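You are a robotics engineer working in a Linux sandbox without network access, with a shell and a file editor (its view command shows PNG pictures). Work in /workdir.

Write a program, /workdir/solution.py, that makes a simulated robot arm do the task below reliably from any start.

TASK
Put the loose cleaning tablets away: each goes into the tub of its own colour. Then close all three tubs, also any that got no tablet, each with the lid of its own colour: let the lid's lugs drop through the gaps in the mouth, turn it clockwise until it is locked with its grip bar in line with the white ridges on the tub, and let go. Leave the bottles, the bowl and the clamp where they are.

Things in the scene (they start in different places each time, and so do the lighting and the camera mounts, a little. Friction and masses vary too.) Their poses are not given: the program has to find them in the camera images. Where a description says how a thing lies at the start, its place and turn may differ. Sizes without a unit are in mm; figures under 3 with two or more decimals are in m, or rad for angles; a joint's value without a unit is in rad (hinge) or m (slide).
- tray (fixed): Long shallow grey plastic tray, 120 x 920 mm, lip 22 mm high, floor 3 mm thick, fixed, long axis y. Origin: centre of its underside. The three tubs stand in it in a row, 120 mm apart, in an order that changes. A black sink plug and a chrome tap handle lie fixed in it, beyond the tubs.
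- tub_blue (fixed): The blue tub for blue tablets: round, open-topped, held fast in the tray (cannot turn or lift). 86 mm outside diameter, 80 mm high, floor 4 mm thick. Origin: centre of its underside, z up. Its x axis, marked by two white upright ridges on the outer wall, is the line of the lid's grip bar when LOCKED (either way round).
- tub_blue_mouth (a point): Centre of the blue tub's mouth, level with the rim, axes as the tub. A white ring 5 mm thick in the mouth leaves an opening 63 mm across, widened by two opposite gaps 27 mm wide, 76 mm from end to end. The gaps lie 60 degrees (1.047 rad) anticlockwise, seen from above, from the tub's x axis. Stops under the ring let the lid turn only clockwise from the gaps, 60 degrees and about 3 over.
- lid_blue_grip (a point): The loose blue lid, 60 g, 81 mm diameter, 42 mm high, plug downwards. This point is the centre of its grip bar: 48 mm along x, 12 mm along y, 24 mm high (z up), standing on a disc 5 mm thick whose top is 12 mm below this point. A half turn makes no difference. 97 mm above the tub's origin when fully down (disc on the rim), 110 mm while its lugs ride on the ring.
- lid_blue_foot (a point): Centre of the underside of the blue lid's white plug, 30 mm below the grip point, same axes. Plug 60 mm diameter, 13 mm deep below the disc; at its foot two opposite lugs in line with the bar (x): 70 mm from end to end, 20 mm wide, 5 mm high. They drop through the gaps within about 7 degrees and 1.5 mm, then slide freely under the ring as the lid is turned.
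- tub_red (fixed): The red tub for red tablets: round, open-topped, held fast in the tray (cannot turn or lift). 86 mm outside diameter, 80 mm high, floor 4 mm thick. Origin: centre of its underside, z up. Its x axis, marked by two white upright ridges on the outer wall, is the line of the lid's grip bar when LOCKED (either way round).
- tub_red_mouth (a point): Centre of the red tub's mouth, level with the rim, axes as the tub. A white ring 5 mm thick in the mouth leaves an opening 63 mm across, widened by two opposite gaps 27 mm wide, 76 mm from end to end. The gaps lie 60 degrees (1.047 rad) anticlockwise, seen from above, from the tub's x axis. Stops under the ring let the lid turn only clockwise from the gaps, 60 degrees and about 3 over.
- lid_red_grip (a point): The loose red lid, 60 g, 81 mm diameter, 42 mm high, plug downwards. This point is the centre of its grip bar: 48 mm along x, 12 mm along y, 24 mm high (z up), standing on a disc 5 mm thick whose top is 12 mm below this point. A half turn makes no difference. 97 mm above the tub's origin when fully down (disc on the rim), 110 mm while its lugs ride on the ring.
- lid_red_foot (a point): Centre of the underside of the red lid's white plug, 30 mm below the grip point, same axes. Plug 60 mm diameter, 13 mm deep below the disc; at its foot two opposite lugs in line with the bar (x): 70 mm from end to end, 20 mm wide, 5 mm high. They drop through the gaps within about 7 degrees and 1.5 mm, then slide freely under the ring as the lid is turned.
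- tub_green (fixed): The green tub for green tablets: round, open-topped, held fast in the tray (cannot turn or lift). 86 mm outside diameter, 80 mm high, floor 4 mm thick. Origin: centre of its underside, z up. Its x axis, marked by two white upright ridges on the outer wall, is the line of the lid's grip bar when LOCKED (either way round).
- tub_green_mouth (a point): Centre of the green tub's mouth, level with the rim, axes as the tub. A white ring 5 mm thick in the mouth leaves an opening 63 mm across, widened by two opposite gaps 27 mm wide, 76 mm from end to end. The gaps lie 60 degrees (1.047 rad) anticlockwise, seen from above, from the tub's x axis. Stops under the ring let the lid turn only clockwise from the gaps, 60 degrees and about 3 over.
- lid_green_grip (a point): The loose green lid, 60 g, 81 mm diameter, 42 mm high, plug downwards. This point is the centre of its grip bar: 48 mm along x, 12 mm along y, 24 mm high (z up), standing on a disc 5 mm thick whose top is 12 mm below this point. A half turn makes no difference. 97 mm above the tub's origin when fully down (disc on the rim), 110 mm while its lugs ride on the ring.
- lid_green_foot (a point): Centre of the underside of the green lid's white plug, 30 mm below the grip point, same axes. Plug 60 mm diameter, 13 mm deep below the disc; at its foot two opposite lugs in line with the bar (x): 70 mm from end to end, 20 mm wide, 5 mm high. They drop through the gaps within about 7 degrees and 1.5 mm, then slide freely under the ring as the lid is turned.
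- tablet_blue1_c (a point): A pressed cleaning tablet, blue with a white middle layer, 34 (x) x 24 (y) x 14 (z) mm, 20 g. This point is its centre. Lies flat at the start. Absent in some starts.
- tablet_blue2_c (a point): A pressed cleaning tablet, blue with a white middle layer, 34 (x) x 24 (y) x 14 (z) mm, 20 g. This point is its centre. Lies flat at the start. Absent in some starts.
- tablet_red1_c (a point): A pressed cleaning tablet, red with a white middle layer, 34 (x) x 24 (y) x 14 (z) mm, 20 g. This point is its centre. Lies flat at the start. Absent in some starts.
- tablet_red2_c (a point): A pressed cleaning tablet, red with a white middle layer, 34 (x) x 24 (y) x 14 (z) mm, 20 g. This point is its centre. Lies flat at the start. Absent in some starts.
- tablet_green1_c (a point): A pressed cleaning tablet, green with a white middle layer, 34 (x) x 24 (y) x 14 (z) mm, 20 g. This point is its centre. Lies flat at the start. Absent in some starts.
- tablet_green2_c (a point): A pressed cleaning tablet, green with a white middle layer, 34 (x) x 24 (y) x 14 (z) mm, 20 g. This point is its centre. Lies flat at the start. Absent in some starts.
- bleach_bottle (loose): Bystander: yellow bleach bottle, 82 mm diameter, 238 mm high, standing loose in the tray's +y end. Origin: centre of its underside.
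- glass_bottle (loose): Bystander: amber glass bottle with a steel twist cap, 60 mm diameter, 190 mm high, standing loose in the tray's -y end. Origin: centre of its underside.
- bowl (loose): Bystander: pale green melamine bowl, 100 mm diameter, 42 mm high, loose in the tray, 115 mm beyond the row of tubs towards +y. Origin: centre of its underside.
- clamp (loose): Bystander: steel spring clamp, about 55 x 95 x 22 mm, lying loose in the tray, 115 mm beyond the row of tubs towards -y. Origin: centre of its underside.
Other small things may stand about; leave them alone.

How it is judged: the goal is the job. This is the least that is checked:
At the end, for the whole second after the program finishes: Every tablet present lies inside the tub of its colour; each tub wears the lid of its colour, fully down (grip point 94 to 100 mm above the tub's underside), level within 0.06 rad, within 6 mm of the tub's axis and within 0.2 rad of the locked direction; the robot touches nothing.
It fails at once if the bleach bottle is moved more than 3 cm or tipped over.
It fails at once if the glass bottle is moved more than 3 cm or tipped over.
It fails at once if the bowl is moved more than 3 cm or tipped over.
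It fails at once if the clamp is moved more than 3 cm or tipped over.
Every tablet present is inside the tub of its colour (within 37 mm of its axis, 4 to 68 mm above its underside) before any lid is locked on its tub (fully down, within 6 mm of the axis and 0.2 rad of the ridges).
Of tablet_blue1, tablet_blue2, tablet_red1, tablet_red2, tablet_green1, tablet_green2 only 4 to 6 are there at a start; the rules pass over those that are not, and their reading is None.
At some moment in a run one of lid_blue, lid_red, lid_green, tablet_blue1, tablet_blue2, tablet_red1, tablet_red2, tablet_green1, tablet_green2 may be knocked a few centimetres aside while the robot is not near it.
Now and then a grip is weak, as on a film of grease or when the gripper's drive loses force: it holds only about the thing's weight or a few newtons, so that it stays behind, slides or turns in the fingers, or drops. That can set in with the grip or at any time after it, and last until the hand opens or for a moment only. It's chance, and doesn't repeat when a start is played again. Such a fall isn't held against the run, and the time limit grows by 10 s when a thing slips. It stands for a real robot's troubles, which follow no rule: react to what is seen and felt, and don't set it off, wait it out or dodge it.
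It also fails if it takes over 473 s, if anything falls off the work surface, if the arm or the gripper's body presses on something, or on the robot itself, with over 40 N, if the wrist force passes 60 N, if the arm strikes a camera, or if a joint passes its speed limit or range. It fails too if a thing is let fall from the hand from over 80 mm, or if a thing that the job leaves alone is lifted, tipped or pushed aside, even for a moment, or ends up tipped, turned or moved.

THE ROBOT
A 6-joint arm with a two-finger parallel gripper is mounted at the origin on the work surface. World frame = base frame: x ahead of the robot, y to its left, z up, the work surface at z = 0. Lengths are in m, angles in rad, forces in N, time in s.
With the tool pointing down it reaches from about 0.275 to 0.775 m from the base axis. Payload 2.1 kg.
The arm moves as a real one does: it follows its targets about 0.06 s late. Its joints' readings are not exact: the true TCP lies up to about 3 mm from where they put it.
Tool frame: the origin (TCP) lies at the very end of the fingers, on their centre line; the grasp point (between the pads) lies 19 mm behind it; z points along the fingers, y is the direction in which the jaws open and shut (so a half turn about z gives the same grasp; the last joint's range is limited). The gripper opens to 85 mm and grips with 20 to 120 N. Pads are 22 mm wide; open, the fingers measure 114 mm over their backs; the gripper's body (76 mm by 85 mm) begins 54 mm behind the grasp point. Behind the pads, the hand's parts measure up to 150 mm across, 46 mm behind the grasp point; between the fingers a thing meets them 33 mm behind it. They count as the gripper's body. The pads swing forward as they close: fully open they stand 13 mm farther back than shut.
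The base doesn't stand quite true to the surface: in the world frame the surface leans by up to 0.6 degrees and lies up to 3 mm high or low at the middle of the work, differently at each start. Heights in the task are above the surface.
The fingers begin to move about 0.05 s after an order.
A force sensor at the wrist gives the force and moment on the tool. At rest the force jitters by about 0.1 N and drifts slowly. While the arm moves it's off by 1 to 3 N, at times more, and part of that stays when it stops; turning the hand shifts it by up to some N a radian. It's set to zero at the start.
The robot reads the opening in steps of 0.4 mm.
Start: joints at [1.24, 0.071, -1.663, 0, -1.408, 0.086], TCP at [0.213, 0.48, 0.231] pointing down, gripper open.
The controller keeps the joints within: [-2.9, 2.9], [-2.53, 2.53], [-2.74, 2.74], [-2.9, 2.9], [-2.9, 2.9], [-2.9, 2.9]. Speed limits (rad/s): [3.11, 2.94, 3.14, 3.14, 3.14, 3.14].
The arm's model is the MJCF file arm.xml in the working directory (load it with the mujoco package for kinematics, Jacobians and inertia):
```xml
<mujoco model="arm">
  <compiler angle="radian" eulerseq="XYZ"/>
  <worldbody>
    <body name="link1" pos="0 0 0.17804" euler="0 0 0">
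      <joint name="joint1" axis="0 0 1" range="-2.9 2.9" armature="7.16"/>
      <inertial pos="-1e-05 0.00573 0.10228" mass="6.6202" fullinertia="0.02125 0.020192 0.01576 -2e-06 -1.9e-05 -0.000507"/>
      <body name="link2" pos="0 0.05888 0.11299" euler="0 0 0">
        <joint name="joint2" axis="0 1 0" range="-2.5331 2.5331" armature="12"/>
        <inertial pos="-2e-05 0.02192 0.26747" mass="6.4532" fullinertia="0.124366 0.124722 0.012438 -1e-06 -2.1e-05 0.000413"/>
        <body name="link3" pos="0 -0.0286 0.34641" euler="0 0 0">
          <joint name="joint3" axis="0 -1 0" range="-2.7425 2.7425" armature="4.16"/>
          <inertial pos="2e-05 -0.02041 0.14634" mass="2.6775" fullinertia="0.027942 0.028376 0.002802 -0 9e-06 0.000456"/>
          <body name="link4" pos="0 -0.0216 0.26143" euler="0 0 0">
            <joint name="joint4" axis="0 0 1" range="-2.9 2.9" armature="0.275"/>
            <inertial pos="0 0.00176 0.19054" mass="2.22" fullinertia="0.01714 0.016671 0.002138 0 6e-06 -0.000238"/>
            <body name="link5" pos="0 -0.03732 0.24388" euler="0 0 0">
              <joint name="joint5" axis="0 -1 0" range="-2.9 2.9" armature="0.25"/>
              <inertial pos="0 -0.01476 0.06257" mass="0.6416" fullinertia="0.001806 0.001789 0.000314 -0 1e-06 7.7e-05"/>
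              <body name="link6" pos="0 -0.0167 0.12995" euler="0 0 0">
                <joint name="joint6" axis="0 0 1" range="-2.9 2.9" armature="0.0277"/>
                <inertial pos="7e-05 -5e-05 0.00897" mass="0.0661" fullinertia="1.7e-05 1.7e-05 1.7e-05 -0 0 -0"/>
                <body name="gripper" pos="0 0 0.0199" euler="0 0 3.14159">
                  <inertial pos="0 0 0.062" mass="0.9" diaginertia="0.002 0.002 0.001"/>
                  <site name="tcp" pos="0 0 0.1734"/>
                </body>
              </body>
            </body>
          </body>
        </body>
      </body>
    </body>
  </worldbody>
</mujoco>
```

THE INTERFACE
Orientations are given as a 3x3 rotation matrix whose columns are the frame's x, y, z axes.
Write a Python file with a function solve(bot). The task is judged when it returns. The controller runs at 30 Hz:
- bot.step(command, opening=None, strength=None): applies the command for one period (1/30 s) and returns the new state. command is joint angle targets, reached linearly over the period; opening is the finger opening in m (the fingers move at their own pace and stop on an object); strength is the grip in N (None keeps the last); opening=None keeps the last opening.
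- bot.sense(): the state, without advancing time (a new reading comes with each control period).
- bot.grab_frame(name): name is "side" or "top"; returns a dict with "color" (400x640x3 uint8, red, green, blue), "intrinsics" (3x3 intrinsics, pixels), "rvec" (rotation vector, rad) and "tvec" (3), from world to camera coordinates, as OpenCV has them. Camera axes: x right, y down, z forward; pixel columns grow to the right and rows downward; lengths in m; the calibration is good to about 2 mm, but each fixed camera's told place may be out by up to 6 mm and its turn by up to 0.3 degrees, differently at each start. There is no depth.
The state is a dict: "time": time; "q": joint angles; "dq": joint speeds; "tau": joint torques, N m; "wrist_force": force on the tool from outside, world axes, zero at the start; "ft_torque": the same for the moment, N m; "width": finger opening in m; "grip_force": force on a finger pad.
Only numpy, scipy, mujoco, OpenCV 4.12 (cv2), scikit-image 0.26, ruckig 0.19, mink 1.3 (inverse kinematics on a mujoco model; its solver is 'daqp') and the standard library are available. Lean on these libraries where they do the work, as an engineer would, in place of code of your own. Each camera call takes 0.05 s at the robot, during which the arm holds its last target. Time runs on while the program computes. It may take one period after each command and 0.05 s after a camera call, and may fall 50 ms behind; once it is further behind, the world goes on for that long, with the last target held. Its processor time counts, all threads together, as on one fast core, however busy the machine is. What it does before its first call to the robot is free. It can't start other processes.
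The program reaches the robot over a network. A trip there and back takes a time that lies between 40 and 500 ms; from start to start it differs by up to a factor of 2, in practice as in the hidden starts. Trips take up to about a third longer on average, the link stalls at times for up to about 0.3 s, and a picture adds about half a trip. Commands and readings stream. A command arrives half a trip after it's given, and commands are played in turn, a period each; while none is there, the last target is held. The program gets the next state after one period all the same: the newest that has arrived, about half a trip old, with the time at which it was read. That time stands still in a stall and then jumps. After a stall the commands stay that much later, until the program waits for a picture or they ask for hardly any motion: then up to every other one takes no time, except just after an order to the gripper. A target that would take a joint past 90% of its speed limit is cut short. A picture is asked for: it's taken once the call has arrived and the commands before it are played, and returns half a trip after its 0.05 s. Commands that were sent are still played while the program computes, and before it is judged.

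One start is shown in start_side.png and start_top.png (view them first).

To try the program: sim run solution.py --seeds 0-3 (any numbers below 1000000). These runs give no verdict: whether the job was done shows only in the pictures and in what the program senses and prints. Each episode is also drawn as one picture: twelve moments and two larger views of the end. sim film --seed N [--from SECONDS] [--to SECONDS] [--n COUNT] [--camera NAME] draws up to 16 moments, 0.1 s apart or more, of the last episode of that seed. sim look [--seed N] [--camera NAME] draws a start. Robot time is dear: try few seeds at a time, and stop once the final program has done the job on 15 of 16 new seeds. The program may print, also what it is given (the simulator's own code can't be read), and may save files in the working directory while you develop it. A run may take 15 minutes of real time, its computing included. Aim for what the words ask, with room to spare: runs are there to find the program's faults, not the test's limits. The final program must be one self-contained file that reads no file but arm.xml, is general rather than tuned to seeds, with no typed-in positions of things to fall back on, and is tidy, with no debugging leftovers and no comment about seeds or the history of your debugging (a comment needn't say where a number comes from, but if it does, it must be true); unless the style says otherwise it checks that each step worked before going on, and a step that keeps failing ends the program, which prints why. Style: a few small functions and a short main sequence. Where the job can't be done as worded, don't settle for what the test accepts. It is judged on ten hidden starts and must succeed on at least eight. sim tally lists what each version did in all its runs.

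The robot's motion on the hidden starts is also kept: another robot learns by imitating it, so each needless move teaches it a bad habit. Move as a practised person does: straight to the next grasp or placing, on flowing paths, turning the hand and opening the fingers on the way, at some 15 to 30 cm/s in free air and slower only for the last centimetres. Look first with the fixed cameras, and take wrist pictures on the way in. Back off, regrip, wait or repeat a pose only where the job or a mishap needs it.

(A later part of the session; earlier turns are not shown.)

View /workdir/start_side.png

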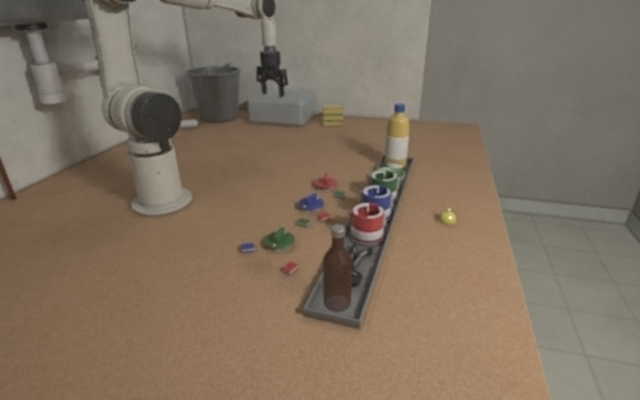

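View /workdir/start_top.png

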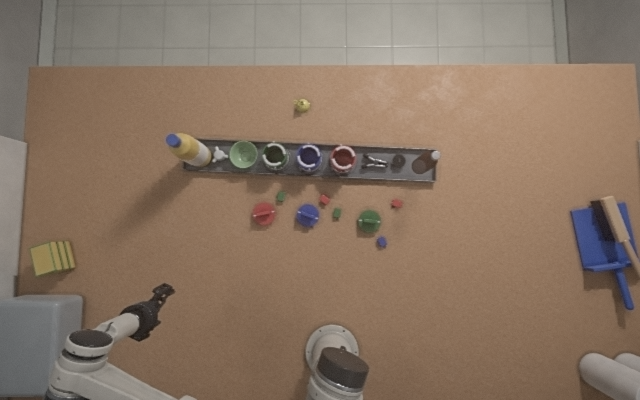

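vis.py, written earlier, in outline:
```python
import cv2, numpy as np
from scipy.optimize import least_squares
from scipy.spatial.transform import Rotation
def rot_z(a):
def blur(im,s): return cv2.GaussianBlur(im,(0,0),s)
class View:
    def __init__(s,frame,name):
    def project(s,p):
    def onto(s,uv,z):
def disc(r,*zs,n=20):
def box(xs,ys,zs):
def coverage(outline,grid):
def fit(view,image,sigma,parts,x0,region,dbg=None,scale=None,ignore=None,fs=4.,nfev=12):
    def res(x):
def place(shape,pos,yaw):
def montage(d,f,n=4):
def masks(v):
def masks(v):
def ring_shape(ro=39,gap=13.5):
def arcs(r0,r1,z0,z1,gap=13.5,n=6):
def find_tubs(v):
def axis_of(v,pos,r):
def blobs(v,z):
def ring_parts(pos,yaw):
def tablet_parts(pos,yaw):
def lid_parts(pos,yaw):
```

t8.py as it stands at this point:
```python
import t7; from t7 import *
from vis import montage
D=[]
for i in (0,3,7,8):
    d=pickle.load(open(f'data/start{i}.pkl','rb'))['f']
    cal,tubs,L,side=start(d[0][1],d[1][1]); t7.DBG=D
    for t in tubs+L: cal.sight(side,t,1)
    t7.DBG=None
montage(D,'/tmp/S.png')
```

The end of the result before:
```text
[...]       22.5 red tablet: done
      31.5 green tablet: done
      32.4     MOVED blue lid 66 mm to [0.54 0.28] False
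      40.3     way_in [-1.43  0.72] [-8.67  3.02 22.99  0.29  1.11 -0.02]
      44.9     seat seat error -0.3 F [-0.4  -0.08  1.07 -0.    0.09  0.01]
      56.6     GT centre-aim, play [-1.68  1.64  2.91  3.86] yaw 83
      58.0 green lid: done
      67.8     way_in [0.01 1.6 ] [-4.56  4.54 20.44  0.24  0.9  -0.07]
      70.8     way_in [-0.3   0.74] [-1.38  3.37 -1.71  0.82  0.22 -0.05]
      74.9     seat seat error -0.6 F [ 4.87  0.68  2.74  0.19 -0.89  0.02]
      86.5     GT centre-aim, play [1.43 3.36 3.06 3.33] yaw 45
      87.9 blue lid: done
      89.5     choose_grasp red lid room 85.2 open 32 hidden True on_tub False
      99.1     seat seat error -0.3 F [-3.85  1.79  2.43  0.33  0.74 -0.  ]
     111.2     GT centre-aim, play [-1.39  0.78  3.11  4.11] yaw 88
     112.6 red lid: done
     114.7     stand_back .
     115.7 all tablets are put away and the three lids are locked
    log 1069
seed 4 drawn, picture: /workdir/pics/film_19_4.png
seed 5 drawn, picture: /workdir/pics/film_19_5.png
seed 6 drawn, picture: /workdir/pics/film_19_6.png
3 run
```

```bash
cd /workdir; cat > replay.py <<'E'
import pickle,sys,numpy as np
np.set_printoptions(precision=2,suppress=True,linewidth=220)
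GT={348684:[('red',-.49,1.02),('green',-.52,-.1),('blue',-.45,-.57)],232907:[('green',-1.33,1.17),('red',-1.23,.65),('blue',-1.34,.69)],
204557:[('red',-3.12,1.1),('blue',-1.59,1.96),('green',-1.48,1.75)],1069:[('green',-1.68,1.64),('blue',1.43,3.36),('red',-1.39,.78)]}
class Bot:
    def __init__(s,pics): s.pics=pics; s.i=0; s.st=pics[0][2]
    def sense(s): return s.st
    def grab_frame(s,n): p=s.pics[s.i]; assert p[0]==n; s.i+=1; s.st=p[2]; return p[1]
def load(edits=()):
    s=open('solution.py').read()
    for a,b in edits: assert a in s,a; s=s.replace(a,b)
    import types; m=types.ModuleType('sol'); sys.modules['sol']=m; exec(s,m.__dict__); return m
def run(m,k,verbose=False):
    log,pics=pickle.load(open(f'data/run_{k}.pkl','rb')); b=Bot(pics); arm=m.Arm(b); sc=m.Scene(arm); cal=sc.cal; out=[]; gt=list(GT[k])
    def fk(q): o=b.st; b.st=dict(o,q=q); r=arm.read()[0]; b.st=o; return r
    lids={t.colour:t for t in sc.loose if t.kind=='lid'}
    while b.i<len(pics):
        n,_,st,li=pics[b.i]; P=m.Picture(b,n); pose,w=arm.read()
        if n=='top':
            for t in m.find_loose(P,sc.fixtures|sc.arm_mask()):
                if t.kind=='lid': lids[t.colour]=t
        elif pose[2]<.04:
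            cal.add_hand(P,pose,w,sc.side.light,search=1,accuracy=.18)
            if w<.017 and gt:
                c,dx,dy=gt.pop(0); seg=log[li:pics[b.i][3]]; F=np.array([fk(l[0]) for l in seg]); R=np.array([fk(l[2]['q']) for l in seg])
                j=next(i for i in range(len(F)) if F[i,0]>.6 and F[i,2]<.112 and abs(F[i+6]-F[i])[:2].max()<1e-5)
                aim=F[j]; true=aim[:2]+[dx/1e3,dy/1e3]
                j=next(i for i in range(j,len(F)) if R[i,2]<.1 and seg[i][2]['wrist_force'][2]-seg[i-7][2]['wrist_force'][2]>5)
                along=(cal.pose(cal.xy(lids[c]),.02,0)-pose)[:2]@m.rot_z(pose[3])[:2,0]
                p=cal.pose(cal.xy(sc.tubs[c]),.092,0); e=(true-p[:2]+along*m.rot_z(aim[3])[:2,0])*1e3
                out.append(np.r_[e,(R[j,2]-p[2])*1e3]); 
                if verbose: print(k,c,out[-1],'lid yaw',round(np.degrees(pose[3])),'tub',round(np.degrees(aim[3])),'in hand frame',e@m.rot_z(aim[3])[:2,:2])
                cal.add_touch(R[j],.092)
    if verbose: print('  x',cal.x,'\n  hands',cal.residuals(cal.x)[-2*len(cal.hands):].round(1))
    return out
def ev(edits=(),verbose=False):
    m=load(edits); E=np.array(sum((run(m,k,verbose) for k in GT),[])); return 'mean',E.mean(0),'median',np.median(E,0),'sd',E.std(0)
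if __name__=='__main__': print(*ev(verbose=True))
E
OMP_NUM_THREADS=1 python replay.py
```

```text
348684 red [-0.63  0.7  -0.97] lid yaw 16 tub 66 in hand frame [0.38 0.87]
348684 green [-0.56 -0.16 -0.69] lid yaw 81 tub 59 in hand frame [-0.43  0.39]
348684 blue [-0.44 -0.55 -0.5 ] lid yaw 78 tub 56 in hand frame [-0.71  0.05]
  x [ 0.45 -1.15  0.54  1.64  0.86  0.08 -0.9   0.44  0.02 -1.37  0.53 -0.42 -0.25  0.46 -0.46  0.39  0.89  0.34] 
  hands [ 0.8 -0.1 -0.7  1.7  0.6 -1.1  0.2  0.4 -0.4 -2.2 -0.7  1.7 -0.2 -0.2  1.  -2.7  0.2  0.2]
232907 green [-1.34  1.15 -0.27] lid yaw 18 tub 46 in hand frame [-0.09  1.77]
232907 red [-1.46  0.31 -1.12] lid yaw 48 tub 56 in hand frame [-0.56  1.38]
232907 blue [-1.64  0.51  0.02] lid yaw 44 tub 31 in hand frame [-1.14  1.28]
  x [ 0.14 -0.51  1.33 -0.06  1.23 -1.18 -0.42  1.26  0.42  1.16 -0.23  1.59 -0.33 -0.34  0.86 -0.09  0.16  0.38] 
  hands [ 1.1  0.7 -0.5  0.5  0.6 -0.6  0.  -1.3  1.1  0.6 -0.7 -1.   0.3 -0.3 -0.3  1.1  0.5 -0.3]
204557 red [-3.18  1.05 -0.29] lid yaw 52 tub 38 in hand frame [-1.88  2.77]
204557 blue [-2.41  1.63 -1.03] lid yaw 61 tub 22 in hand frame [-1.64  2.41]
204557 green [-1.47  1.89  0.63] lid yaw -120 tub 84 in hand frame [1.73 1.65]
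  x [-0.1  -0.5   1.05  0.54  0.34 -1.05 -0.49  0.93 -0.26  1.09 -0.1   1.19  0.88  1.92 -0.17 -0.43 -0.    0.19] 
  hands [ 0.5  0.6 -0.4  0.3  0.1  0.2 -0.1  0.2  0.9 -1.9  0.4 -1.1  0.8 -0.9  0.8  0.2 -0.3  0.6 -1.  -0.1 -0.5  1.5]
1069 green [-1.69  1.54 -0.33] lid yaw 7 tub 83 in hand frame [1.33 1.86]
1069 blue [ 1.17  3.09 -0.62] lid yaw -63 tub 45 in hand frame [3.02 1.34]
1069 red [-1.39  0.69 -0.33] lid yaw -16 tub 88 in hand frame [0.64 1.42]
  x [ 0.12  0.25 -0.47 -0.25  0.44  1.21  0.34 -0.99 -0.5  -0.3  -1.66 -0.76  0.2   0.01  0.65 -0.48  0.66 -0.21] 
  hands [ 0.5 -0.2 -0.1 -0.6 -0.  -1.3 -0.4  1.   0.1 -0.3 -0.3 -0.9  0.3  0.5 -0.3 -1.1  0.8  1.4]
mean [-1.25  0.99 -0.46] median [-1.43  0.88 -0.42] sd [1.04 0.94 0.47]
```

```bash
cd /workdir; cat > t10.py <<'E'
from replay import *
from multiprocessing import Pool
SECT='''LID2=[(1+k,[np.array([[40.6*np.cos(a),40.6*np.sin(a),-1] for a in np.linspace(k-.6,k+.6,5)*np.pi/4]+[[0,0,-1]])]) for k in range(8)]+[(9,[disc(26,0)]),(10,[box((26,38),(-2,2),[0])]),(11,[box((-26,-38),(-2,2),[0])])]
TABLET = [('''
V={'base':[],
'tint1':[('np.sqrt(140 * soft)','soft')],
'hue':[('np.sqrt(140 * soft)','140')],
'sect1':[('np.sqrt(140 * soft)','soft'),('TABLET = [(',SECT),('CHROMA_BLUR, LID, pose','CHROMA_BLUR, LID2, pose')],
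'sect.5':[('TABLET = [(',SECT),('CHROMA_BLUR, LID, pose','CHROMA_BLUR, LID2, pose')],
'marks':[('return fit_shape(camera, picture.tint, CHROMA_BLUR, LID, pose, margin=4, ignore=ignore)[0], pose[3]','return fit_shape(camera, picture.light,.55, LID_TOP, pose,turn=True)[0], pose[3]')],
'handparts':[('return [(1, [solid]) for solid in solids + [palm, disc(36.2, 127.4, 163)]]','return [(1+i, [solid]) for i,solid in enumerate(solids + [palm, disc(36.2, 127.4, 163)])]')],
'robust':[('0.2 * variation.std()','0.05 * variation.std()')],
'nolids':[('if error < 0.3:\n                self.pairs','if error < 0.3 and thing.kind!="lid":\n                self.pairs')],
'starthand.5':[('accuracy=0.25','accuracy=0.6')],
'gamma3':[('** 2.2','** 3')],
}
def f(k):
    m=load(V[k]); E=np.array(sum((run(m,s) for s in GT),[])); ya=np.radians([66,59,56,46,56,31,38,22,84,83,45,88])
    al=(E[:,0]*np.cos(ya)+E[:,1]*np.sin(ya)); cr=-E[:,0]*np.sin(ya)+E[:,1]*np.cos(ya)
    return f'{k:12} mean {E.mean(0)} sd {E.std(0)} \n   along {al.round(1)} cross {cr.round(1)}'
print('\n'.join(Pool(4).map(f,V)))
E
OMP_NUM_THREADS=1 python t10.py
```

```text
base         mean [-1.25  0.99 -0.46] sd [1.04 0.94 0.47] 
   along [ 0.4 -0.4 -0.7 -0.1 -0.6 -1.1 -1.9 -1.6  1.7  1.3  3.   0.6] cross [0.9 0.4 0.1 1.8 1.4 1.3 2.8 2.4 1.7 1.9 1.4 1.4]
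tint1        mean [-1.21  0.98 -0.51] sd [1.03 1.05 0.49] 
   along [ 0.5 -0.6 -1.   0.2 -0.1 -1.3 -1.5 -1.9  1.1  1.6  3.5  0.5] cross [ 0.9  0.4 -0.   1.8  1.4  1.3  2.5  2.1  1.6  2.   1.5  1.4]
hue          mean [-1.29  0.96 -0.41] sd [1.04 0.83 0.49] 
   along [ 0.8 -0.2 -0.3 -0.6 -1.2 -1.  -2.  -1.8  1.8  1.1  2.6  1. ] cross [0.9 0.5 0.1 1.6 1.3 1.2 2.8 2.3 1.7 1.8 1.3 1.4]
sect1        mean [-1.29  0.8  -0.44] sd [0.82 0.77 0.53] 
   along [ 0.7 -0.2 -0.2 -0.2 -0.8 -1.4 -1.7 -2.   0.2  2.1  1.3  1.6] cross [ 0.9  0.3 -0.   1.5  1.4  1.1  2.   1.7  1.7  2.   1.4  1.5]
sect.5       mean [-1.29  0.89 -0.41] sd [0.9  0.68 0.5 ] 
   along [ 0.8 -0.2  0.2 -0.4 -1.  -1.3 -1.6 -2.1  0.7  1.8  1.5  1.4] cross [0.9 0.4 0.1 1.6 1.3 1.2 2.3 2.  1.7 1.9 1.3 1.5]
marks        mean [-1.39  0.97 -0.51] sd [0.94 1.03 0.49] 
   along [ 2.  -0.6 -1.6  1.   0.6 -1.8 -1.7 -2.2  1.4  1.1  1.2 -0.2] cross [1.  0.5 0.  2.3 1.6 1.7 2.7 2.3 1.6 1.8 1.3 1.5]
handparts    mean [-1.24  0.96 -0.43] sd [1.07 0.96 0.47] 
   along [ 0.3 -0.4 -0.7 -0.1 -0.6 -1.2 -1.9 -1.8  2.   1.2  2.9  0.5] cross [ 0.8  0.3 -0.   1.7  1.3  1.3  2.9  2.5  1.6  1.8  1.3  1.3]
robust       mean [-1.28  1.02 -0.48] sd [1.04 0.94 0.46] 
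   along [ 0.4 -0.4 -0.5 -0.1 -0.7 -1.2 -1.9 -1.6  1.3  1.6  3.3  0.9] cross [1.  0.5 0.2 1.7 1.5 1.3 2.7 2.2 1.5 2.  1.5 1.5]
nolids       mean [-1.19  0.89 -0.46] sd [0.98 0.92 0.57] 
   along [ 0.4 -0.4 -0.7 -0.  -0.6 -1.2 -2.  -0.9  0.6  1.4  3.1  0.6] cross [ 1.   0.4 -0.   2.1  1.4  1.4  2.4  1.9  1.7  1.9  1.3  1.3]
starthand.5  mean [-1.09  0.64 -0.35] sd [0.99 0.73 0.51] 
   along [ 0.1 -0.2  0.  -0.2 -1.  -0.9 -1.6 -1.6  0.9  0.9  2.2 -0.1] cross [ 0.8  0.1 -0.3  1.2  1.3  0.6  2.6  2.1  1.7  1.7  1.   1.3]
gamma3       mean [-1.07  0.82 -0.63] sd [1.05 0.87 0.47] 
   along [ 0.5 -0.2 -0.5 -0.1 -0.6 -1.1 -1.9 -1.3  1.5  1.2  2.7  0.1] cross [ 0.8  0.1 -0.3  1.7  1.1  1.   2.7  2.2  1.5  1.8  1.1  1.3]
```

```bash
cd /workdir; python - <<'E'
s=open('t10.py').read()
a=s.index("V={"); b=s.index("def f(k)")
s=s[:a]+'''
S1=[('np.sqrt(140 * soft)','soft'),('TABLET = [(',SECT),('CHROMA_BLUR, LID, pose','CHROMA_BLUR, LID2, pose')]
RING=[('(4, [disc(31.5, 0)]), (5,','*[(7+k, [disc(31.5, 0),np.array([[50*np.cos(a),50*np.sin(a),0] for a in np.linspace(k-.7,k+.7,3)*np.pi/3]+[[0,0,0]])]) for k in range(6)], (5,')]
def dist(kt,ks,ft=0,fs=0):
    return [('        return p[..., :2] / p[..., 2:]',f'        d=(p[..., :2] / p[..., 2:]-self.intrinsics[:2,2]); k,f=({kt},{ft}) if self.intrinsics[0,0]<350 else ({ks},{fs}); return self.intrinsics[:2,2]+d*(1+f+k*(d**2).sum(-1,keepdims=True)/self.intrinsics[0,0]**2)'),
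    ('        pixel = np.asarray(pixel, float)',f'        d=np.asarray(pixel, float)-self.intrinsics[:2,2]; pixel=self.intrinsics[:2,2]+d/(1+{ft}+{kt}*(d**2).sum(-1,keepdims=True)/self.intrinsics[0,0]**2)')]
V={'s1':S1,'ring':S1+RING,'sideLID2':S1+[('LID if thing.kind','LID2 if thing.kind')],
'nolids':S1+[('if error < 0.3:\\n                self.pairs','if error < 0.3 and thing.kind!="lid":\\n                self.pairs')],
'kt+':S1+dist(.01,0),'kt-':S1+dist(-.01,0),'ks+':S1+dist(0,.02),'ks-':S1+dist(0,-.02),'fs+':S1+dist(0,0,0,.004),'fs-':S1+dist(0,0,0,-.004),'ft+':S1+dist(0,0,.004),'ft-':S1+dist(0,0,-.004),
'armprior':S1+[('[1.5 * MM, 1.5 * MM, 0.003]','[3 * MM, 3 * MM, 0.006]')],
'start.6':S1+[('accuracy=0.25','accuracy=0.6')]}
def f(k):
    m=load(V[k]); C=[]; so=m.Calibration.add_touch
    def at(s,*a): so(s,*a); C.append((2*1.5**2*(np.sqrt(1+(s.residuals(s.x)/1.5)**2)-1)).sum())
    m.Calibration.add_touch=at
    E=np.array(sum((run(m,s) for s in GT),[]))
    return f'{k:12} mean {E.mean(0)} sd {E.std(0)} cost {sum(C[2::3]):.1f}\\n   x {E[:,0].round(1)} y {E[:,1].round(1)}'
print('\\n'.join(Pool(4).map(f,V)))
'''
open('t10.py','w').write(s)
E
OMP_NUM_THREADS=1 python t10.py
```

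```text
s1           mean [-1.29  0.8  -0.44] sd [0.82 0.77 0.53] cost 157.2
   x [-0.5 -0.4 -0.1 -1.2 -1.6 -1.8 -2.6 -2.5 -1.6 -1.7 -0.1 -1.4] y [ 1.  -0.  -0.2  0.9  0.1  0.2  0.5  0.8  0.4  2.3  2.   1.6]
ring         mean [-1.15  0.64 -0.31] sd [0.89 0.83 0.6 ] cost 161.1
   x [-0.4 -0.2  0.  -0.8 -1.  -1.6 -2.7 -2.4 -1.5 -1.8  0.2 -1.5] y [ 1.  -0.1 -0.3 -0.1  0.  -0.3  0.5  0.8  0.4  2.1  2.   1.5]
sideLID2     mean [-1.29  0.91 -0.5 ] sd [0.85 0.76 0.54] cost 163.8
   x [-0.6 -0.5 -0.1 -1.3 -1.6 -1.8 -2.7 -2.5 -1.6 -1.7  0.1 -1.3] y [ 1.   0.  -0.1  1.2  0.2  0.2  0.7  1.   0.7  2.4  2.   1.6]
nolids       mean [-1.3   0.91 -0.51] sd [0.85 0.83 0.55] cost 117.3
   x [-0.6 -0.4 -0.1 -1.5 -1.7 -2.1 -2.7 -2.3 -1.6 -1.7  0.1 -1.2] y [ 1.  -0.  -0.2  1.4  0.   0.4  0.8  0.9  0.5  2.5  2.1  1.7]
kt+          mean [-1.    0.02 -0.19] sd [0.76 0.52 0.59] cost 158.5
   x [-0.2  0.1  0.6 -1.  -1.3 -1.4 -1.7 -2.2 -1.5 -1.4 -0.7 -1.2] y [-0.2  0.   0.2 -0.2 -0.6 -0.3  0.1  0.2 -1.   1.2  0.5  0.4]
kt-          mean [-1.56  1.54 -0.66] sd [0.96 1.21 0.55] cost 166.8
   x [-0.8 -1.  -0.8 -1.5 -1.8 -2.1 -3.3 -2.8 -1.8 -1.9  0.6 -1.6] y [ 2.4 -0.  -0.4  1.9  0.7  0.5  1.   1.4  1.4  3.5  3.3  2.8]
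ks+          mean [-1.37  0.87 -0.47] sd [0.82 0.93 0.54] cost 159.3
   x [-0.6 -0.4 -0.2 -1.3 -1.6 -1.8 -2.6 -2.6 -1.7 -1.9 -0.2 -1.6] y [ 1.1 -0.  -0.2  0.9  0.   0.2  0.4  0.8  0.3  2.8  2.2  2. ]
ks-          mean [-1.22  0.75 -0.41] sd [0.81 0.63 0.52] cost 163.8
   x [-0.5 -0.4 -0.1 -1.2 -1.5 -1.8 -2.5 -2.4 -1.5 -1.5  0.1 -1.2] y [ 1.   0.  -0.1  1.   0.1  0.2  0.6  0.9  0.5  1.8  1.8  1.3]
fs+          mean [-1.1   0.62 -0.42] sd [0.83 0.77 0.54] cost 157.0
   x [-0.3 -0.1  0.1 -1.1 -1.4 -1.7 -2.5 -2.3 -1.4 -1.5  0.1 -1.2] y [ 0.7 -0.2 -0.4  0.6 -0.   0.   0.3  0.7  0.3  2.   1.9  1.5]
fs-          mean [-1.5   1.04 -0.45] sd [0.82 0.8  0.55] cost 167.8
   x [-0.8 -0.7 -0.3 -1.4 -1.8 -1.9 -2.7 -2.9 -1.8 -1.9 -0.2 -1.6] y [1.4 0.1 0.1 1.3 0.1 0.3 0.8 1.  0.7 2.7 2.1 1.9]
ft+          mean [-1.3   0.97 -0.46] sd [0.85 0.86 0.54] cost 173.8
   x [-0.5 -0.5 -0.2 -1.3 -1.6 -1.8 -2.7 -2.5 -1.6 -1.6  0.2 -1.3] y [ 1.4 -0.1 -0.4  1.1  0.3  0.3  0.6  1.1  0.7  2.4  2.2  1.9]
ft-          mean [-1.36  0.74 -0.47] sd [0.77 0.68 0.54] cost 156.1
   x [-0.7 -0.5 -0.1 -1.3 -1.8 -1.8 -2.4 -2.6 -1.7 -1.7 -0.3 -1.4] y [ 1.2  0.1  0.1  0.9 -0.2  0.2  0.7  0.7  0.1  2.1  1.6  1.3]
armprior     mean [-1.31  0.79 -0.44] sd [0.84 0.77 0.55] cost 156.0
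   x [-0.5 -0.4 -0.1 -1.2 -1.5 -1.9 -2.6 -2.6 -1.6 -1.7 -0.1 -1.4] y [ 0.9 -0.1 -0.3  0.8  0.1  0.3  0.6  0.9  0.4  2.4  1.9  1.5]
start.6      mean [-1.1   0.44 -0.28] sd [0.87 0.55 0.63] cost 146.0
   x [-0.6  0.1  0.7 -0.8 -1.8 -1.2 -2.  -2.4 -1.8 -1.6 -0.4 -1.4] y [ 0.6  0.   0.3  0.4 -0.2 -0.2  0.4  0.7 -0.2  1.7  1.1  0.7]
```

```bash
cd /workdir; cat > t11.py <<'E'
import pickle,cv2,numpy as np
for cam in (0,1):
  ks=[]
  for i in range(12):
    f=pickle.load(open(f'data/start{i}.pkl','rb'))['f'][cam][1]; K=np.array(f['intrinsics'])
    y=cv2.cvtColor(f['color'].astype(np.float32),cv2.COLOR_RGB2YCrCb); c=y[...,1]-y[...,2]
    P=[]
    if cam==0:
        for u in range(45,610,3):
            g=np.diff(c[45:105,u]); j=g.argmax()
            if 5<j<52: w=np.maximum(g[j-4:j+5],0); P.append((u,45.5+j+w@np.arange(-4,5)/w.sum()))
    else:
        for v in range(135,395,2):
            g=-np.diff(c[v,465:580]); j=g.argmax()
            if 5<j<105: w=np.maximum(g[j-4:j+5],0); P.append((465.5+j+w@np.arange(-4,5)/w.sum(),v))
    d=np.array(P)-K[:2,2]
    def cost(k):
        q=d/(1+k*(d**2).sum(1,keepdims=True)/K[0,0]**2); a,b=(q.T if cam==0 else q.T[::-1]); m=np.ones(len(a),bool)
        for _ in range(4): r=b-np.polyval(np.polyfit(a[m],b[m],1),a); m=abs(r)<3*np.median(abs(r))+.05
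        return np.minimum(abs(r),.5).mean()
    G=np.arange(-.04,.04,.001); C=[cost(k) for k in G]; ks.append((round(G[np.argmin(C)],3),round(min(C),2),round(cost(0),2)))
  print(cam,np.array(ks).T)
E
python t11.py; sim tally
```

```text
0 [[-0.001  0.001  0.001  0.001  0.001  0.002  0.001  0.001  0.     0.
   0.     0.001]
 [ 0.09   0.09   0.12   0.09   0.11   0.11   0.11   0.09   0.12   0.1
   0.12   0.1  ]
 [ 0.09   0.1    0.12   0.1    0.11   0.12   0.12   0.09   0.12   0.1
   0.12   0.1  ]]
1 [[-0.001 -0.002 -0.011 -0.007 -0.013 -0.011  0.005  0.003 -0.004 -0.011
  -0.007 -0.014]
 [ 0.14   0.11   0.12   0.12   0.13   0.12   0.14   0.13   0.12   0.1
   0.13   0.13 ]
 [ 0.14   0.11   0.13   0.12   0.14   0.13   0.14   0.13   0.12   0.11
   0.13   0.14 ]]
version 1, grab.py: 12 runs, on seeds 0-11; peak wrist force 0 N, highest fall 0 mm, largest shift of a thing to be left alone 0 mm
version 2, exp1.py: 1 runs, on seeds 1; peak wrist force 63 N, highest fall 38 mm, largest shift of a thing to be left alone 0 mm
version 3, exp2.py: 2 runs, on seeds 2,6; peak wrist force 4 N, highest fall 0 mm, largest shift of a thing to be left alone 0 mm
version 4, dev.py: 4 runs, on seeds 1,4-6; peak wrist force 31 N, highest fall 42 mm, largest shift of a thing to be left alone 0 mm
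The program as it stands hasn't run.
```

```bash
cd /workdir; python - <<'E'
s=open('t10.py').read()
a=s.index("V={"); b=s.index("def f(k)")
s=s[:a]+'''
def acc(t,sd): return [('accuracy=0.25',f'accuracy={t} if picture is top else {sd}')]
def hb(u,v=0): return [('self.hands.append((picture.name, pose[:3], pixel,',f'self.hands.append((picture.name, pose[:3], pixel+np.array([{u},{v}])*(picture.name=="side"),')]
V={'t.6s.25':S1+acc(.6,.25),'t1s.25':S1+acc(1,.25),'t.25s.6':S1+acc(.25,.6),'t.6s.6':S1+acc(.6,.6),'t1s1':S1+acc(1,1),
'.6+hb.3':S1+acc(.6,.6)+hb(.3),'.6+hb.4':S1+acc(.6,.6)+hb(.4),'.6+hb.3ring':S1+acc(.6,.6)+hb(.3)+RING,'.6,.3+hb.3ring':S1+acc(.6,.3)+hb(.3)+RING,'.4+hb.3ring':S1+acc(.4,.4)+hb(.3)+RING,
'.6+hb.3ring g3':S1+acc(.6,.6)+hb(.2)+RING+[('** 2.2','** 3')],
'.6+hb.3ring.5':S1[1:]+acc(.6,.6)+hb(.3)+RING}
'''+s[b:]
open('t10.py','w').write(s)
E
OMP_NUM_THREADS=1 python t10.py
```

```text
t.6s.25      mean [-1.04  0.39 -0.28] sd [0.9  0.64 0.6 ] cost 149.5
   x [-0.4  0.2  0.8 -0.8 -1.7 -1.1 -2.  -2.4 -1.7 -1.6 -0.3 -1.4] y [ 0.4  0.   0.3  0.2 -0.3 -0.3  0.4  0.6 -0.5  1.7  1.3  0.9]
t1s.25       mean [-0.88  0.09 -0.16] sd [1.   0.64 0.67] cost 145.4
   x [-0.3  0.5  1.3 -0.5 -1.7 -0.8 -1.6 -2.3 -1.8 -1.5 -0.5 -1.4] y [-0.3  0.   0.6 -0.5 -0.6 -0.5  0.3  0.5 -0.9  1.2  0.8  0.5]
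t.25s.6      mean [-1.34  0.84 -0.44] sd [0.8  0.74 0.56] cost 153.3
   x [-0.7 -0.5 -0.1 -1.3 -1.7 -1.8 -2.6 -2.5 -1.7 -1.7 -0.1 -1.4] y [ 1.2  0.  -0.1  1.   0.1  0.2  0.5  0.9  0.5  2.3  1.8  1.6]
t.6s.6       mean [-1.1   0.44 -0.28] sd [0.87 0.55 0.63] cost 146.0
   x [-0.6  0.1  0.7 -0.8 -1.8 -1.2 -2.  -2.4 -1.8 -1.6 -0.4 -1.4] y [ 0.6  0.   0.3  0.4 -0.2 -0.2  0.4  0.7 -0.2  1.7  1.1  0.7]
t1s1         mean [-0.97  0.15 -0.18] sd [0.96 0.5  0.69] cost 141.2
   x [-0.5  0.4  1.1 -0.6 -1.8 -0.9 -1.6 -2.4 -1.8 -1.5 -0.7 -1.3] y [ 0.1  0.1  0.5 -0.2 -0.5 -0.5  0.3  0.7 -0.6  1.1  0.5  0.2]
.6+hb.3      mean [-0.55  0.16 -0.27] sd [0.97 0.51 0.65] cost 144.8
   x [-0.   0.9  1.4 -0.6 -1.3 -1.  -1.8 -2.  -0.9 -0.9  0.3 -0.6] y [-0.1 -0.2 -0.1 -0.1 -0.5 -0.5  0.   0.7  0.4  0.9  1.2  0.3]
.6+hb.4      mean [-0.4   0.1  -0.26] sd [1.02 0.57 0.66] cost 143.3
   x [ 0.2  1.1  1.5 -0.5 -1.1 -0.9 -1.8 -2.  -0.7 -0.6  0.5 -0.4] y [-0.3 -0.2 -0.2 -0.3 -0.6 -0.6 -0.   0.8  0.9  0.6  1.2  0.1]
.6+hb.3ring  mean [-0.4  -0.01 -0.14] sd [1.01 0.67 0.73] cost 148.9
   x [ 0.2  1.1  1.5 -0.2 -0.6 -1.  -1.8 -2.  -0.8 -1.   0.5 -0.8] y [-0.4 -0.2 -0.2 -1.2 -0.4 -0.8 -0.   0.6  0.3  0.7  1.3  0.2]
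.6,.3+hb.3ring mean [-0.35 -0.04 -0.14] sd [1.07 0.74 0.73] cost 152.4
   x [ 0.3  1.2  1.7 -0.2 -0.5 -1.  -1.8 -1.9 -0.7 -1.   0.6 -0.8] y [-0.6 -0.3 -0.2 -1.4 -0.5 -0.8 -0.   0.5  0.2  0.8  1.5  0.3]
.4+hb.3ring  mean [-0.51  0.18 -0.23] sd [0.97 0.71 0.68] cost 151.7
   x [ 0.1  0.8  1.1 -0.4 -0.6 -1.2 -2.1 -2.  -0.7 -1.   0.7 -0.8] y [ 0.  -0.3 -0.4 -0.8 -0.3 -0.7  0.1  0.7  0.7  1.   1.7  0.5]
.6+hb.3ring g3 mean [-0.32 -0.27 -0.39] sd [1.1  0.6  0.64] cost 149.2
   x [ 0.1  1.4  2.  -0.4 -0.5 -0.3 -1.9 -1.7 -1.  -1.   0.2 -0.8] y [-0.5 -0.3 -0.2 -0.9 -0.9 -1.3  0.2  0.4 -0.5  0.7  0.5 -0.5]
.6+hb.3ring.5 mean [-0.43  0.1  -0.13] sd [1.07 0.7  0.69] cost 161.1
   x [ 0.2  1.   1.5 -0.5 -0.7 -1.  -2.  -2.1 -0.7 -0.9  0.8 -0.8] y [-0.2 -0.2  0.1 -1.2 -0.6 -0.6  0.3  0.8  0.8  0.4  1.5  0.2]
```

```bash
cd /workdir; cat > t12.py <<'E'
from replay import *
import cv2
m=load(); o=[]
log,pics=pickle.load(open('data/run_1069.pkl','rb')); b=Bot(pics); arm=m.Arm(b); sc=m.Scene(arm)
def fk(q): s=b.st; b.st=dict(s,q=q); r=arm.read()[0]; b.st=s; return r
for q,op,st in [l for l in log if 38.2<l[2]['time']<42.2][::2]: print(round(st['time'],2),fk(q)[:3]*1e3,fk(st['q'])[:3]*1e3,st['wrist_force'],st['ft_torque'],round(st['grip_force'],1),round(st['width']*1e3,1))
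for n,f,st,_ in pics:
    if n=='top':
        b.st=st; im=f['color'][...,::-1].copy()
        for mk,c in ((sc.arm_mask(),(0,255,255)),(sc.fixtures,(255,0,255))): cv2.drawContours(im,cv2.findContours(mk.astype(np.uint8),0,1)[0],-1,c,1)
        o.append(cv2.resize(im[80:400,150:490],None,fx=1.5,fy=1.5))
from vis import montage; montage(o[:9],'/tmp/S.png',3)
E
python t12.py
```

View /tmp/S.png

```text
38.22 [ 642.6  -130.53  110.1 ] [ 642.73 -130.08  117.75] [-0.34  0.69 -0.74] [ 0.01  0.01 -0.01] 23.0 11.6
38.27 [ 642.6  -130.53  110.1 ] [ 642.61 -130.33  115.62] [-0.11 -0.03 -1.09] [ 0.01  0.02 -0.01] 23.0 11.6
38.32 [ 642.6  -130.53  110.1 ] [ 642.62 -130.51  113.93] [ 0.32  0.18 -0.37] [ 0. -0. -0.] 23.0 11.6
38.42 [ 642.6  -130.53  109.9 ] [ 642.66 -130.63  111.57] [-0.24 -0.01 -0.43] [-0.    0.01 -0.  ] 23.0 11.6
38.48 [ 642.6  -130.53  109.5 ] [ 642.64 -130.62  110.85] [-0.48  0.45 -0.54] [-0.    0.01 -0.01] 23.0 11.6
38.54 [ 642.6  -130.53  109.1 ] [ 642.65 -130.63  110.54] [-0.43  0.57 -0.47] [ 0.01  0.   -0.01] 23.0 11.6
38.62 [ 642.6  -130.53  108.7 ] [ 642.67 -130.63  110.51] [-0.46  0.29 -0.55] [0.01 0.01 0.  ] 23.0 11.6
38.67 [ 642.6  -130.53  108.3 ] [ 642.68 -130.63  110.5 ] [-0.39  0.42 -0.53] [ 0.01 -0.01 -0.  ] 23.0 11.6
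38.74 [ 642.6  -130.53  107.9 ] [ 642.67 -130.63  110.44] [-0.21  0.26 -0.41] [ 0.  0. -0.] 23.0 11.6
38.82 [ 642.6  -130.53  107.5 ] [ 642.66 -130.63  110.34] [-0.41  0.2  -0.35] [-0.    0.02 -0.  ] 23.0 11.6
38.88 [ 642.6  -130.53  107.1 ] [ 642.64 -130.63  110.28] [-0.55  0.49 -0.59] [0.01 0.01 0.  ] 23.0 11.6
38.94 [ 642.6  -130.53  106.74] [ 642.66 -130.63  110.17] [-0.22  0.46 -0.45] [0.   0.   0.01] 23.0 11.6
38.95 [ 642.6  -130.53  106.67] [ 642.67 -130.63  110.14] [-0.18  0.36 -0.53] [0.01 0.01 0.01] 23.0 11.6
39.02 [ 642.6  -130.53  106.46] [ 642.66 -130.63  109.73] [-0.32  0.34 -0.5 ] [ 0.    0.02 -0.01] 23.0 11.6
39.16 [ 642.6  -130.53  106.06] [ 642.56 -130.61  108.68] [-0.38  0.48 -0.16] [ 0.01  0.02 -0.01] 23.0 11.6
39.23 [ 642.6  -130.53  105.66] [ 642.55 -130.62  108.3 ] [-0.46  0.19 -0.83] [ 0.    0.01 -0.01] 23.0 11.6
39.23 [ 642.6  -130.53  105.26] [ 642.55 -130.62  108.25] [-0.13  0.38 -0.64] [ 0.01  0.02 -0.01] 23.0 11.6
39.29 [ 642.6  -130.53  104.86] [ 642.57 -130.62  107.93] [-0.32  0.24 -0.39] [ 0.01  0.01 -0.  ] 23.0 11.6
39.41 [ 642.6  -130.53  104.46] [ 642.58 -130.62  107.25] [-0.63  0.25 -0.85] [ 0.02  0.02 -0.01] 23.0 11.6
39.46 [ 642.6  -130.53  104.06] [ 642.57 -130.62  106.95] [-0.27  0.45 -0.37] [ 0.01  0.02 -0.01] 23.0 11.6
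39.53 [ 642.6  -130.53  103.66] [ 642.56 -130.62  106.64] [-0.44  0.28  0.45] [ 0.02  0.01 -0.01] 23.2 11.6
39.6 [ 642.6  -130.53  103.26] [ 642.58 -130.62  106.63] [-0.9   0.51  0.58] [ 0.01  0.03 -0.02] 23.2 11.6
39.66 [ 642.6  -130.53  103.13] [ 642.7  -130.64  106.57] [-0.99  0.36  2.29] [ 0.01  0.04 -0.02] 23.4 11.6
39.71 [ 642.6  -130.53  103.01] [ 642.74 -130.64  106.49] [-1.92  0.66  4.9 ] [ 0.08  0.17 -0.02] 23.8 11.6
39.77 [ 642.6  -130.53  103.01] [ 642.81 -130.65  106.42] [-2.78  1.22  7.67] [ 0.11  0.29 -0.03] 24.2 11.6
39.87 [ 642.6  -130.53  103.01] [ 642.95 -130.67  106.34] [-3.95  1.43 11.37] [ 0.14  0.44 -0.03] 24.7 11.6
39.92 [ 642.6  -130.53  103.01] [ 643.02 -130.68  106.3 ] [-4.59  2.11 13.88] [ 0.19  0.58 -0.03] 25.0 11.6
39.99 [ 642.6  -130.53  103.01] [ 643.02 -130.67  106.24] [-5.71  2.7  16.11] [ 0.31  0.78 -0.04] 25.4 11.6
40.09 [ 642.6  -130.53  103.01] [ 643.13 -130.69  106.17] [-7.1   3.14 20.14] [ 0.32  0.98 -0.03] 26.0 11.6
40.15 [ 642.6  -130.53  103.01] [ 643.15 -130.7   106.11] [-6.45  2.51 19.6 ] [ 0.24  0.83 -0.01] 25.9 11.6
40.21 [ 642.6  -130.53  103.01] [ 643.24 -130.71  106.06] [-7.81  3.21 23.28] [ 0.31  1.08 -0.01] 26.5 11.6
40.27 [ 642.6  -130.53  103.01] [ 643.25 -130.72  106.06] [-8.49  3.23 23.15] [ 0.32  1.14 -0.02] 26.5 11.6
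40.34 [ 642.6  -130.53  103.01] [ 643.25 -130.71  106.06] [-8.57  3.33 23.05] [ 0.32  1.15 -0.02] 26.5 11.6
40.39 [ 642.6  -130.53  103.04] [ 643.24 -130.72  106.06] [-8.6   3.22 23.29] [ 0.32  1.14 -0.01] 26.5 11.6
40.46 [ 642.6  -130.53  103.21] [ 643.25 -130.72  106.06] [-8.55  3.24 23.22] [ 0.31  1.15 -0.01] 26.5 11.6
40.55 [ 642.6  -130.53  103.7 ] [ 643.25 -130.72  106.06] [-8.2   3.25 23.27] [ 0.32  1.15 -0.01] 26.5 11.6
40.62 [ 642.59 -130.52  104.54] [ 643.25 -130.71  106.06] [-8.6   3.17 23.3 ] [ 0.33  1.14 -0.02] 26.5 11.6
40.67 [ 642.49 -130.47  105.58] [ 643.25 -130.72  106.06] [-8.75  3.24 23.5 ] [ 0.33  1.15 -0.02] 26.5 11.6
40.73 [ 642.24 -130.35  106.53] [ 643.25 -130.72  106.06] [-8.62  3.32 23.22] [ 0.32  1.14 -0.01] 26.5 11.6
40.75 [ 641.86 -130.16  107.14] [ 643.25 -130.72  106.06] [-8.66  3.43 23.11] [ 0.32  1.15 -0.01] 26.5 11.6
40.86 [ 641.49 -129.97  107.42] [ 643.25 -130.72  106.06] [-8.53  3.23 23.3 ] [ 0.32  1.15 -0.02] 26.5 11.6
40.92 [ 641.26 -129.85  107.49] [ 643.25 -130.71  106.06] [-8.41  3.39 23.2 ] [ 0.33  1.15 -0.01] 26.5 11.6
41.01 [ 641.18 -129.81  107.49] [ 643.25 -130.71  106.06] [-8.48  3.24 23.48] [ 0.32  1.15 -0.01] 26.5 11.6
41.08 [ 641.17 -129.8   107.49] [ 643.25 -130.72  106.06] [-8.55  3.52 23.25] [ 0.32  1.15 -0.01] 26.5 11.6
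41.15 [ 641.17 -129.8   107.49] [ 643.23 -130.71  106.06] [-7.38  2.94 22.6 ] [ 0.27  0.94 -0.  ] 26.4 11.6
41.17 [ 641.17 -129.8   107.49] [ 643.22 -130.71  106.06] [-6.54  2.77 22.17] [0.24 0.82 0.  ] 26.4 11.6
41.23 [ 641.17 -129.8   107.49] [ 643.21 -130.72  106.17] [-2.83  0.91 14.21] [-0.09  0.22  0.01] 25.2 11.6
41.34 [ 641.17 -129.8   107.49] [ 642.99 -130.68  106.49] [0.64 0.19 2.06] [-0.05 -0.19 -0.01] 23.4 11.6
41.38 [ 641.17 -129.8   107.49] [ 642.52 -130.58  106.5 ] [0.23 0.15 1.64] [-0.06 -0.16  0.  ] 23.4 11.6
41.44 [ 641.17 -129.8   107.49] [ 641.76 -130.34  106.49] [-0.01 -0.13 -0.13] [-0.03 -0.04 -0.  ] 23.1 11.6
41.51 [ 641.17 -129.8   107.49] [ 641.09 -130.06  106.49] [-0.6   0.02 -1.01] [ 0.01  0.02 -0.01] 23.0 11.6
41.62 [ 641.17 -129.8   107.49] [ 640.98 -129.84  106.85] [-0.13  0.26 -0.93] [ 0.01  0.01 -0.01] 23.0 11.6
41.68 [ 641.17 -129.8   107.49] [ 640.96 -129.81  106.93] [-0.44 -0.19 -0.48] [ 0.01  0.02 -0.01] 23.0 11.6
41.74 [ 641.17 -129.8   107.09] [ 640.95 -129.8   106.97] [-0.41  0.38 -0.65] [ 0.01  0.01 -0.01] 23.0 11.6
41.81 [ 641.17 -129.8   106.69] [ 640.95 -129.8   107.02] [-0.19  0.27 -0.59] [ 0.    0.02 -0.01] 23.0 11.6
41.87 [ 641.17 -129.8   106.29] [ 640.95 -129.79  107.09] [-0.56  0.37 -0.74] [ 0.01  0.01 -0.  ] 23.0 11.6
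41.95 [ 641.17 -129.8   105.89] [ 640.96 -129.78  107.16] [-0.21  0.24 -0.71] [ 0.    0.01 -0.01] 23.0 11.6
42.01 [ 641.17 -129.8   105.49] [ 640.97 -129.78  107.21] [-0.51  0.14 -0.92] [ 0.01  0.02 -0.01] 23.0 11.6
42.05 [ 641.17 -129.8   105.09] [ 640.97 -129.78  107.23] [-0.49  0.22 -0.8 ] [ 0.    0.01 -0.  ] 23.0 11.6
42.13 [ 641.17 -129.8   104.69] [ 640.97 -129.77  107.25] [-0.37  0.13 -0.76] [ 0.01  0.02 -0.01] 23.0 11.6
```

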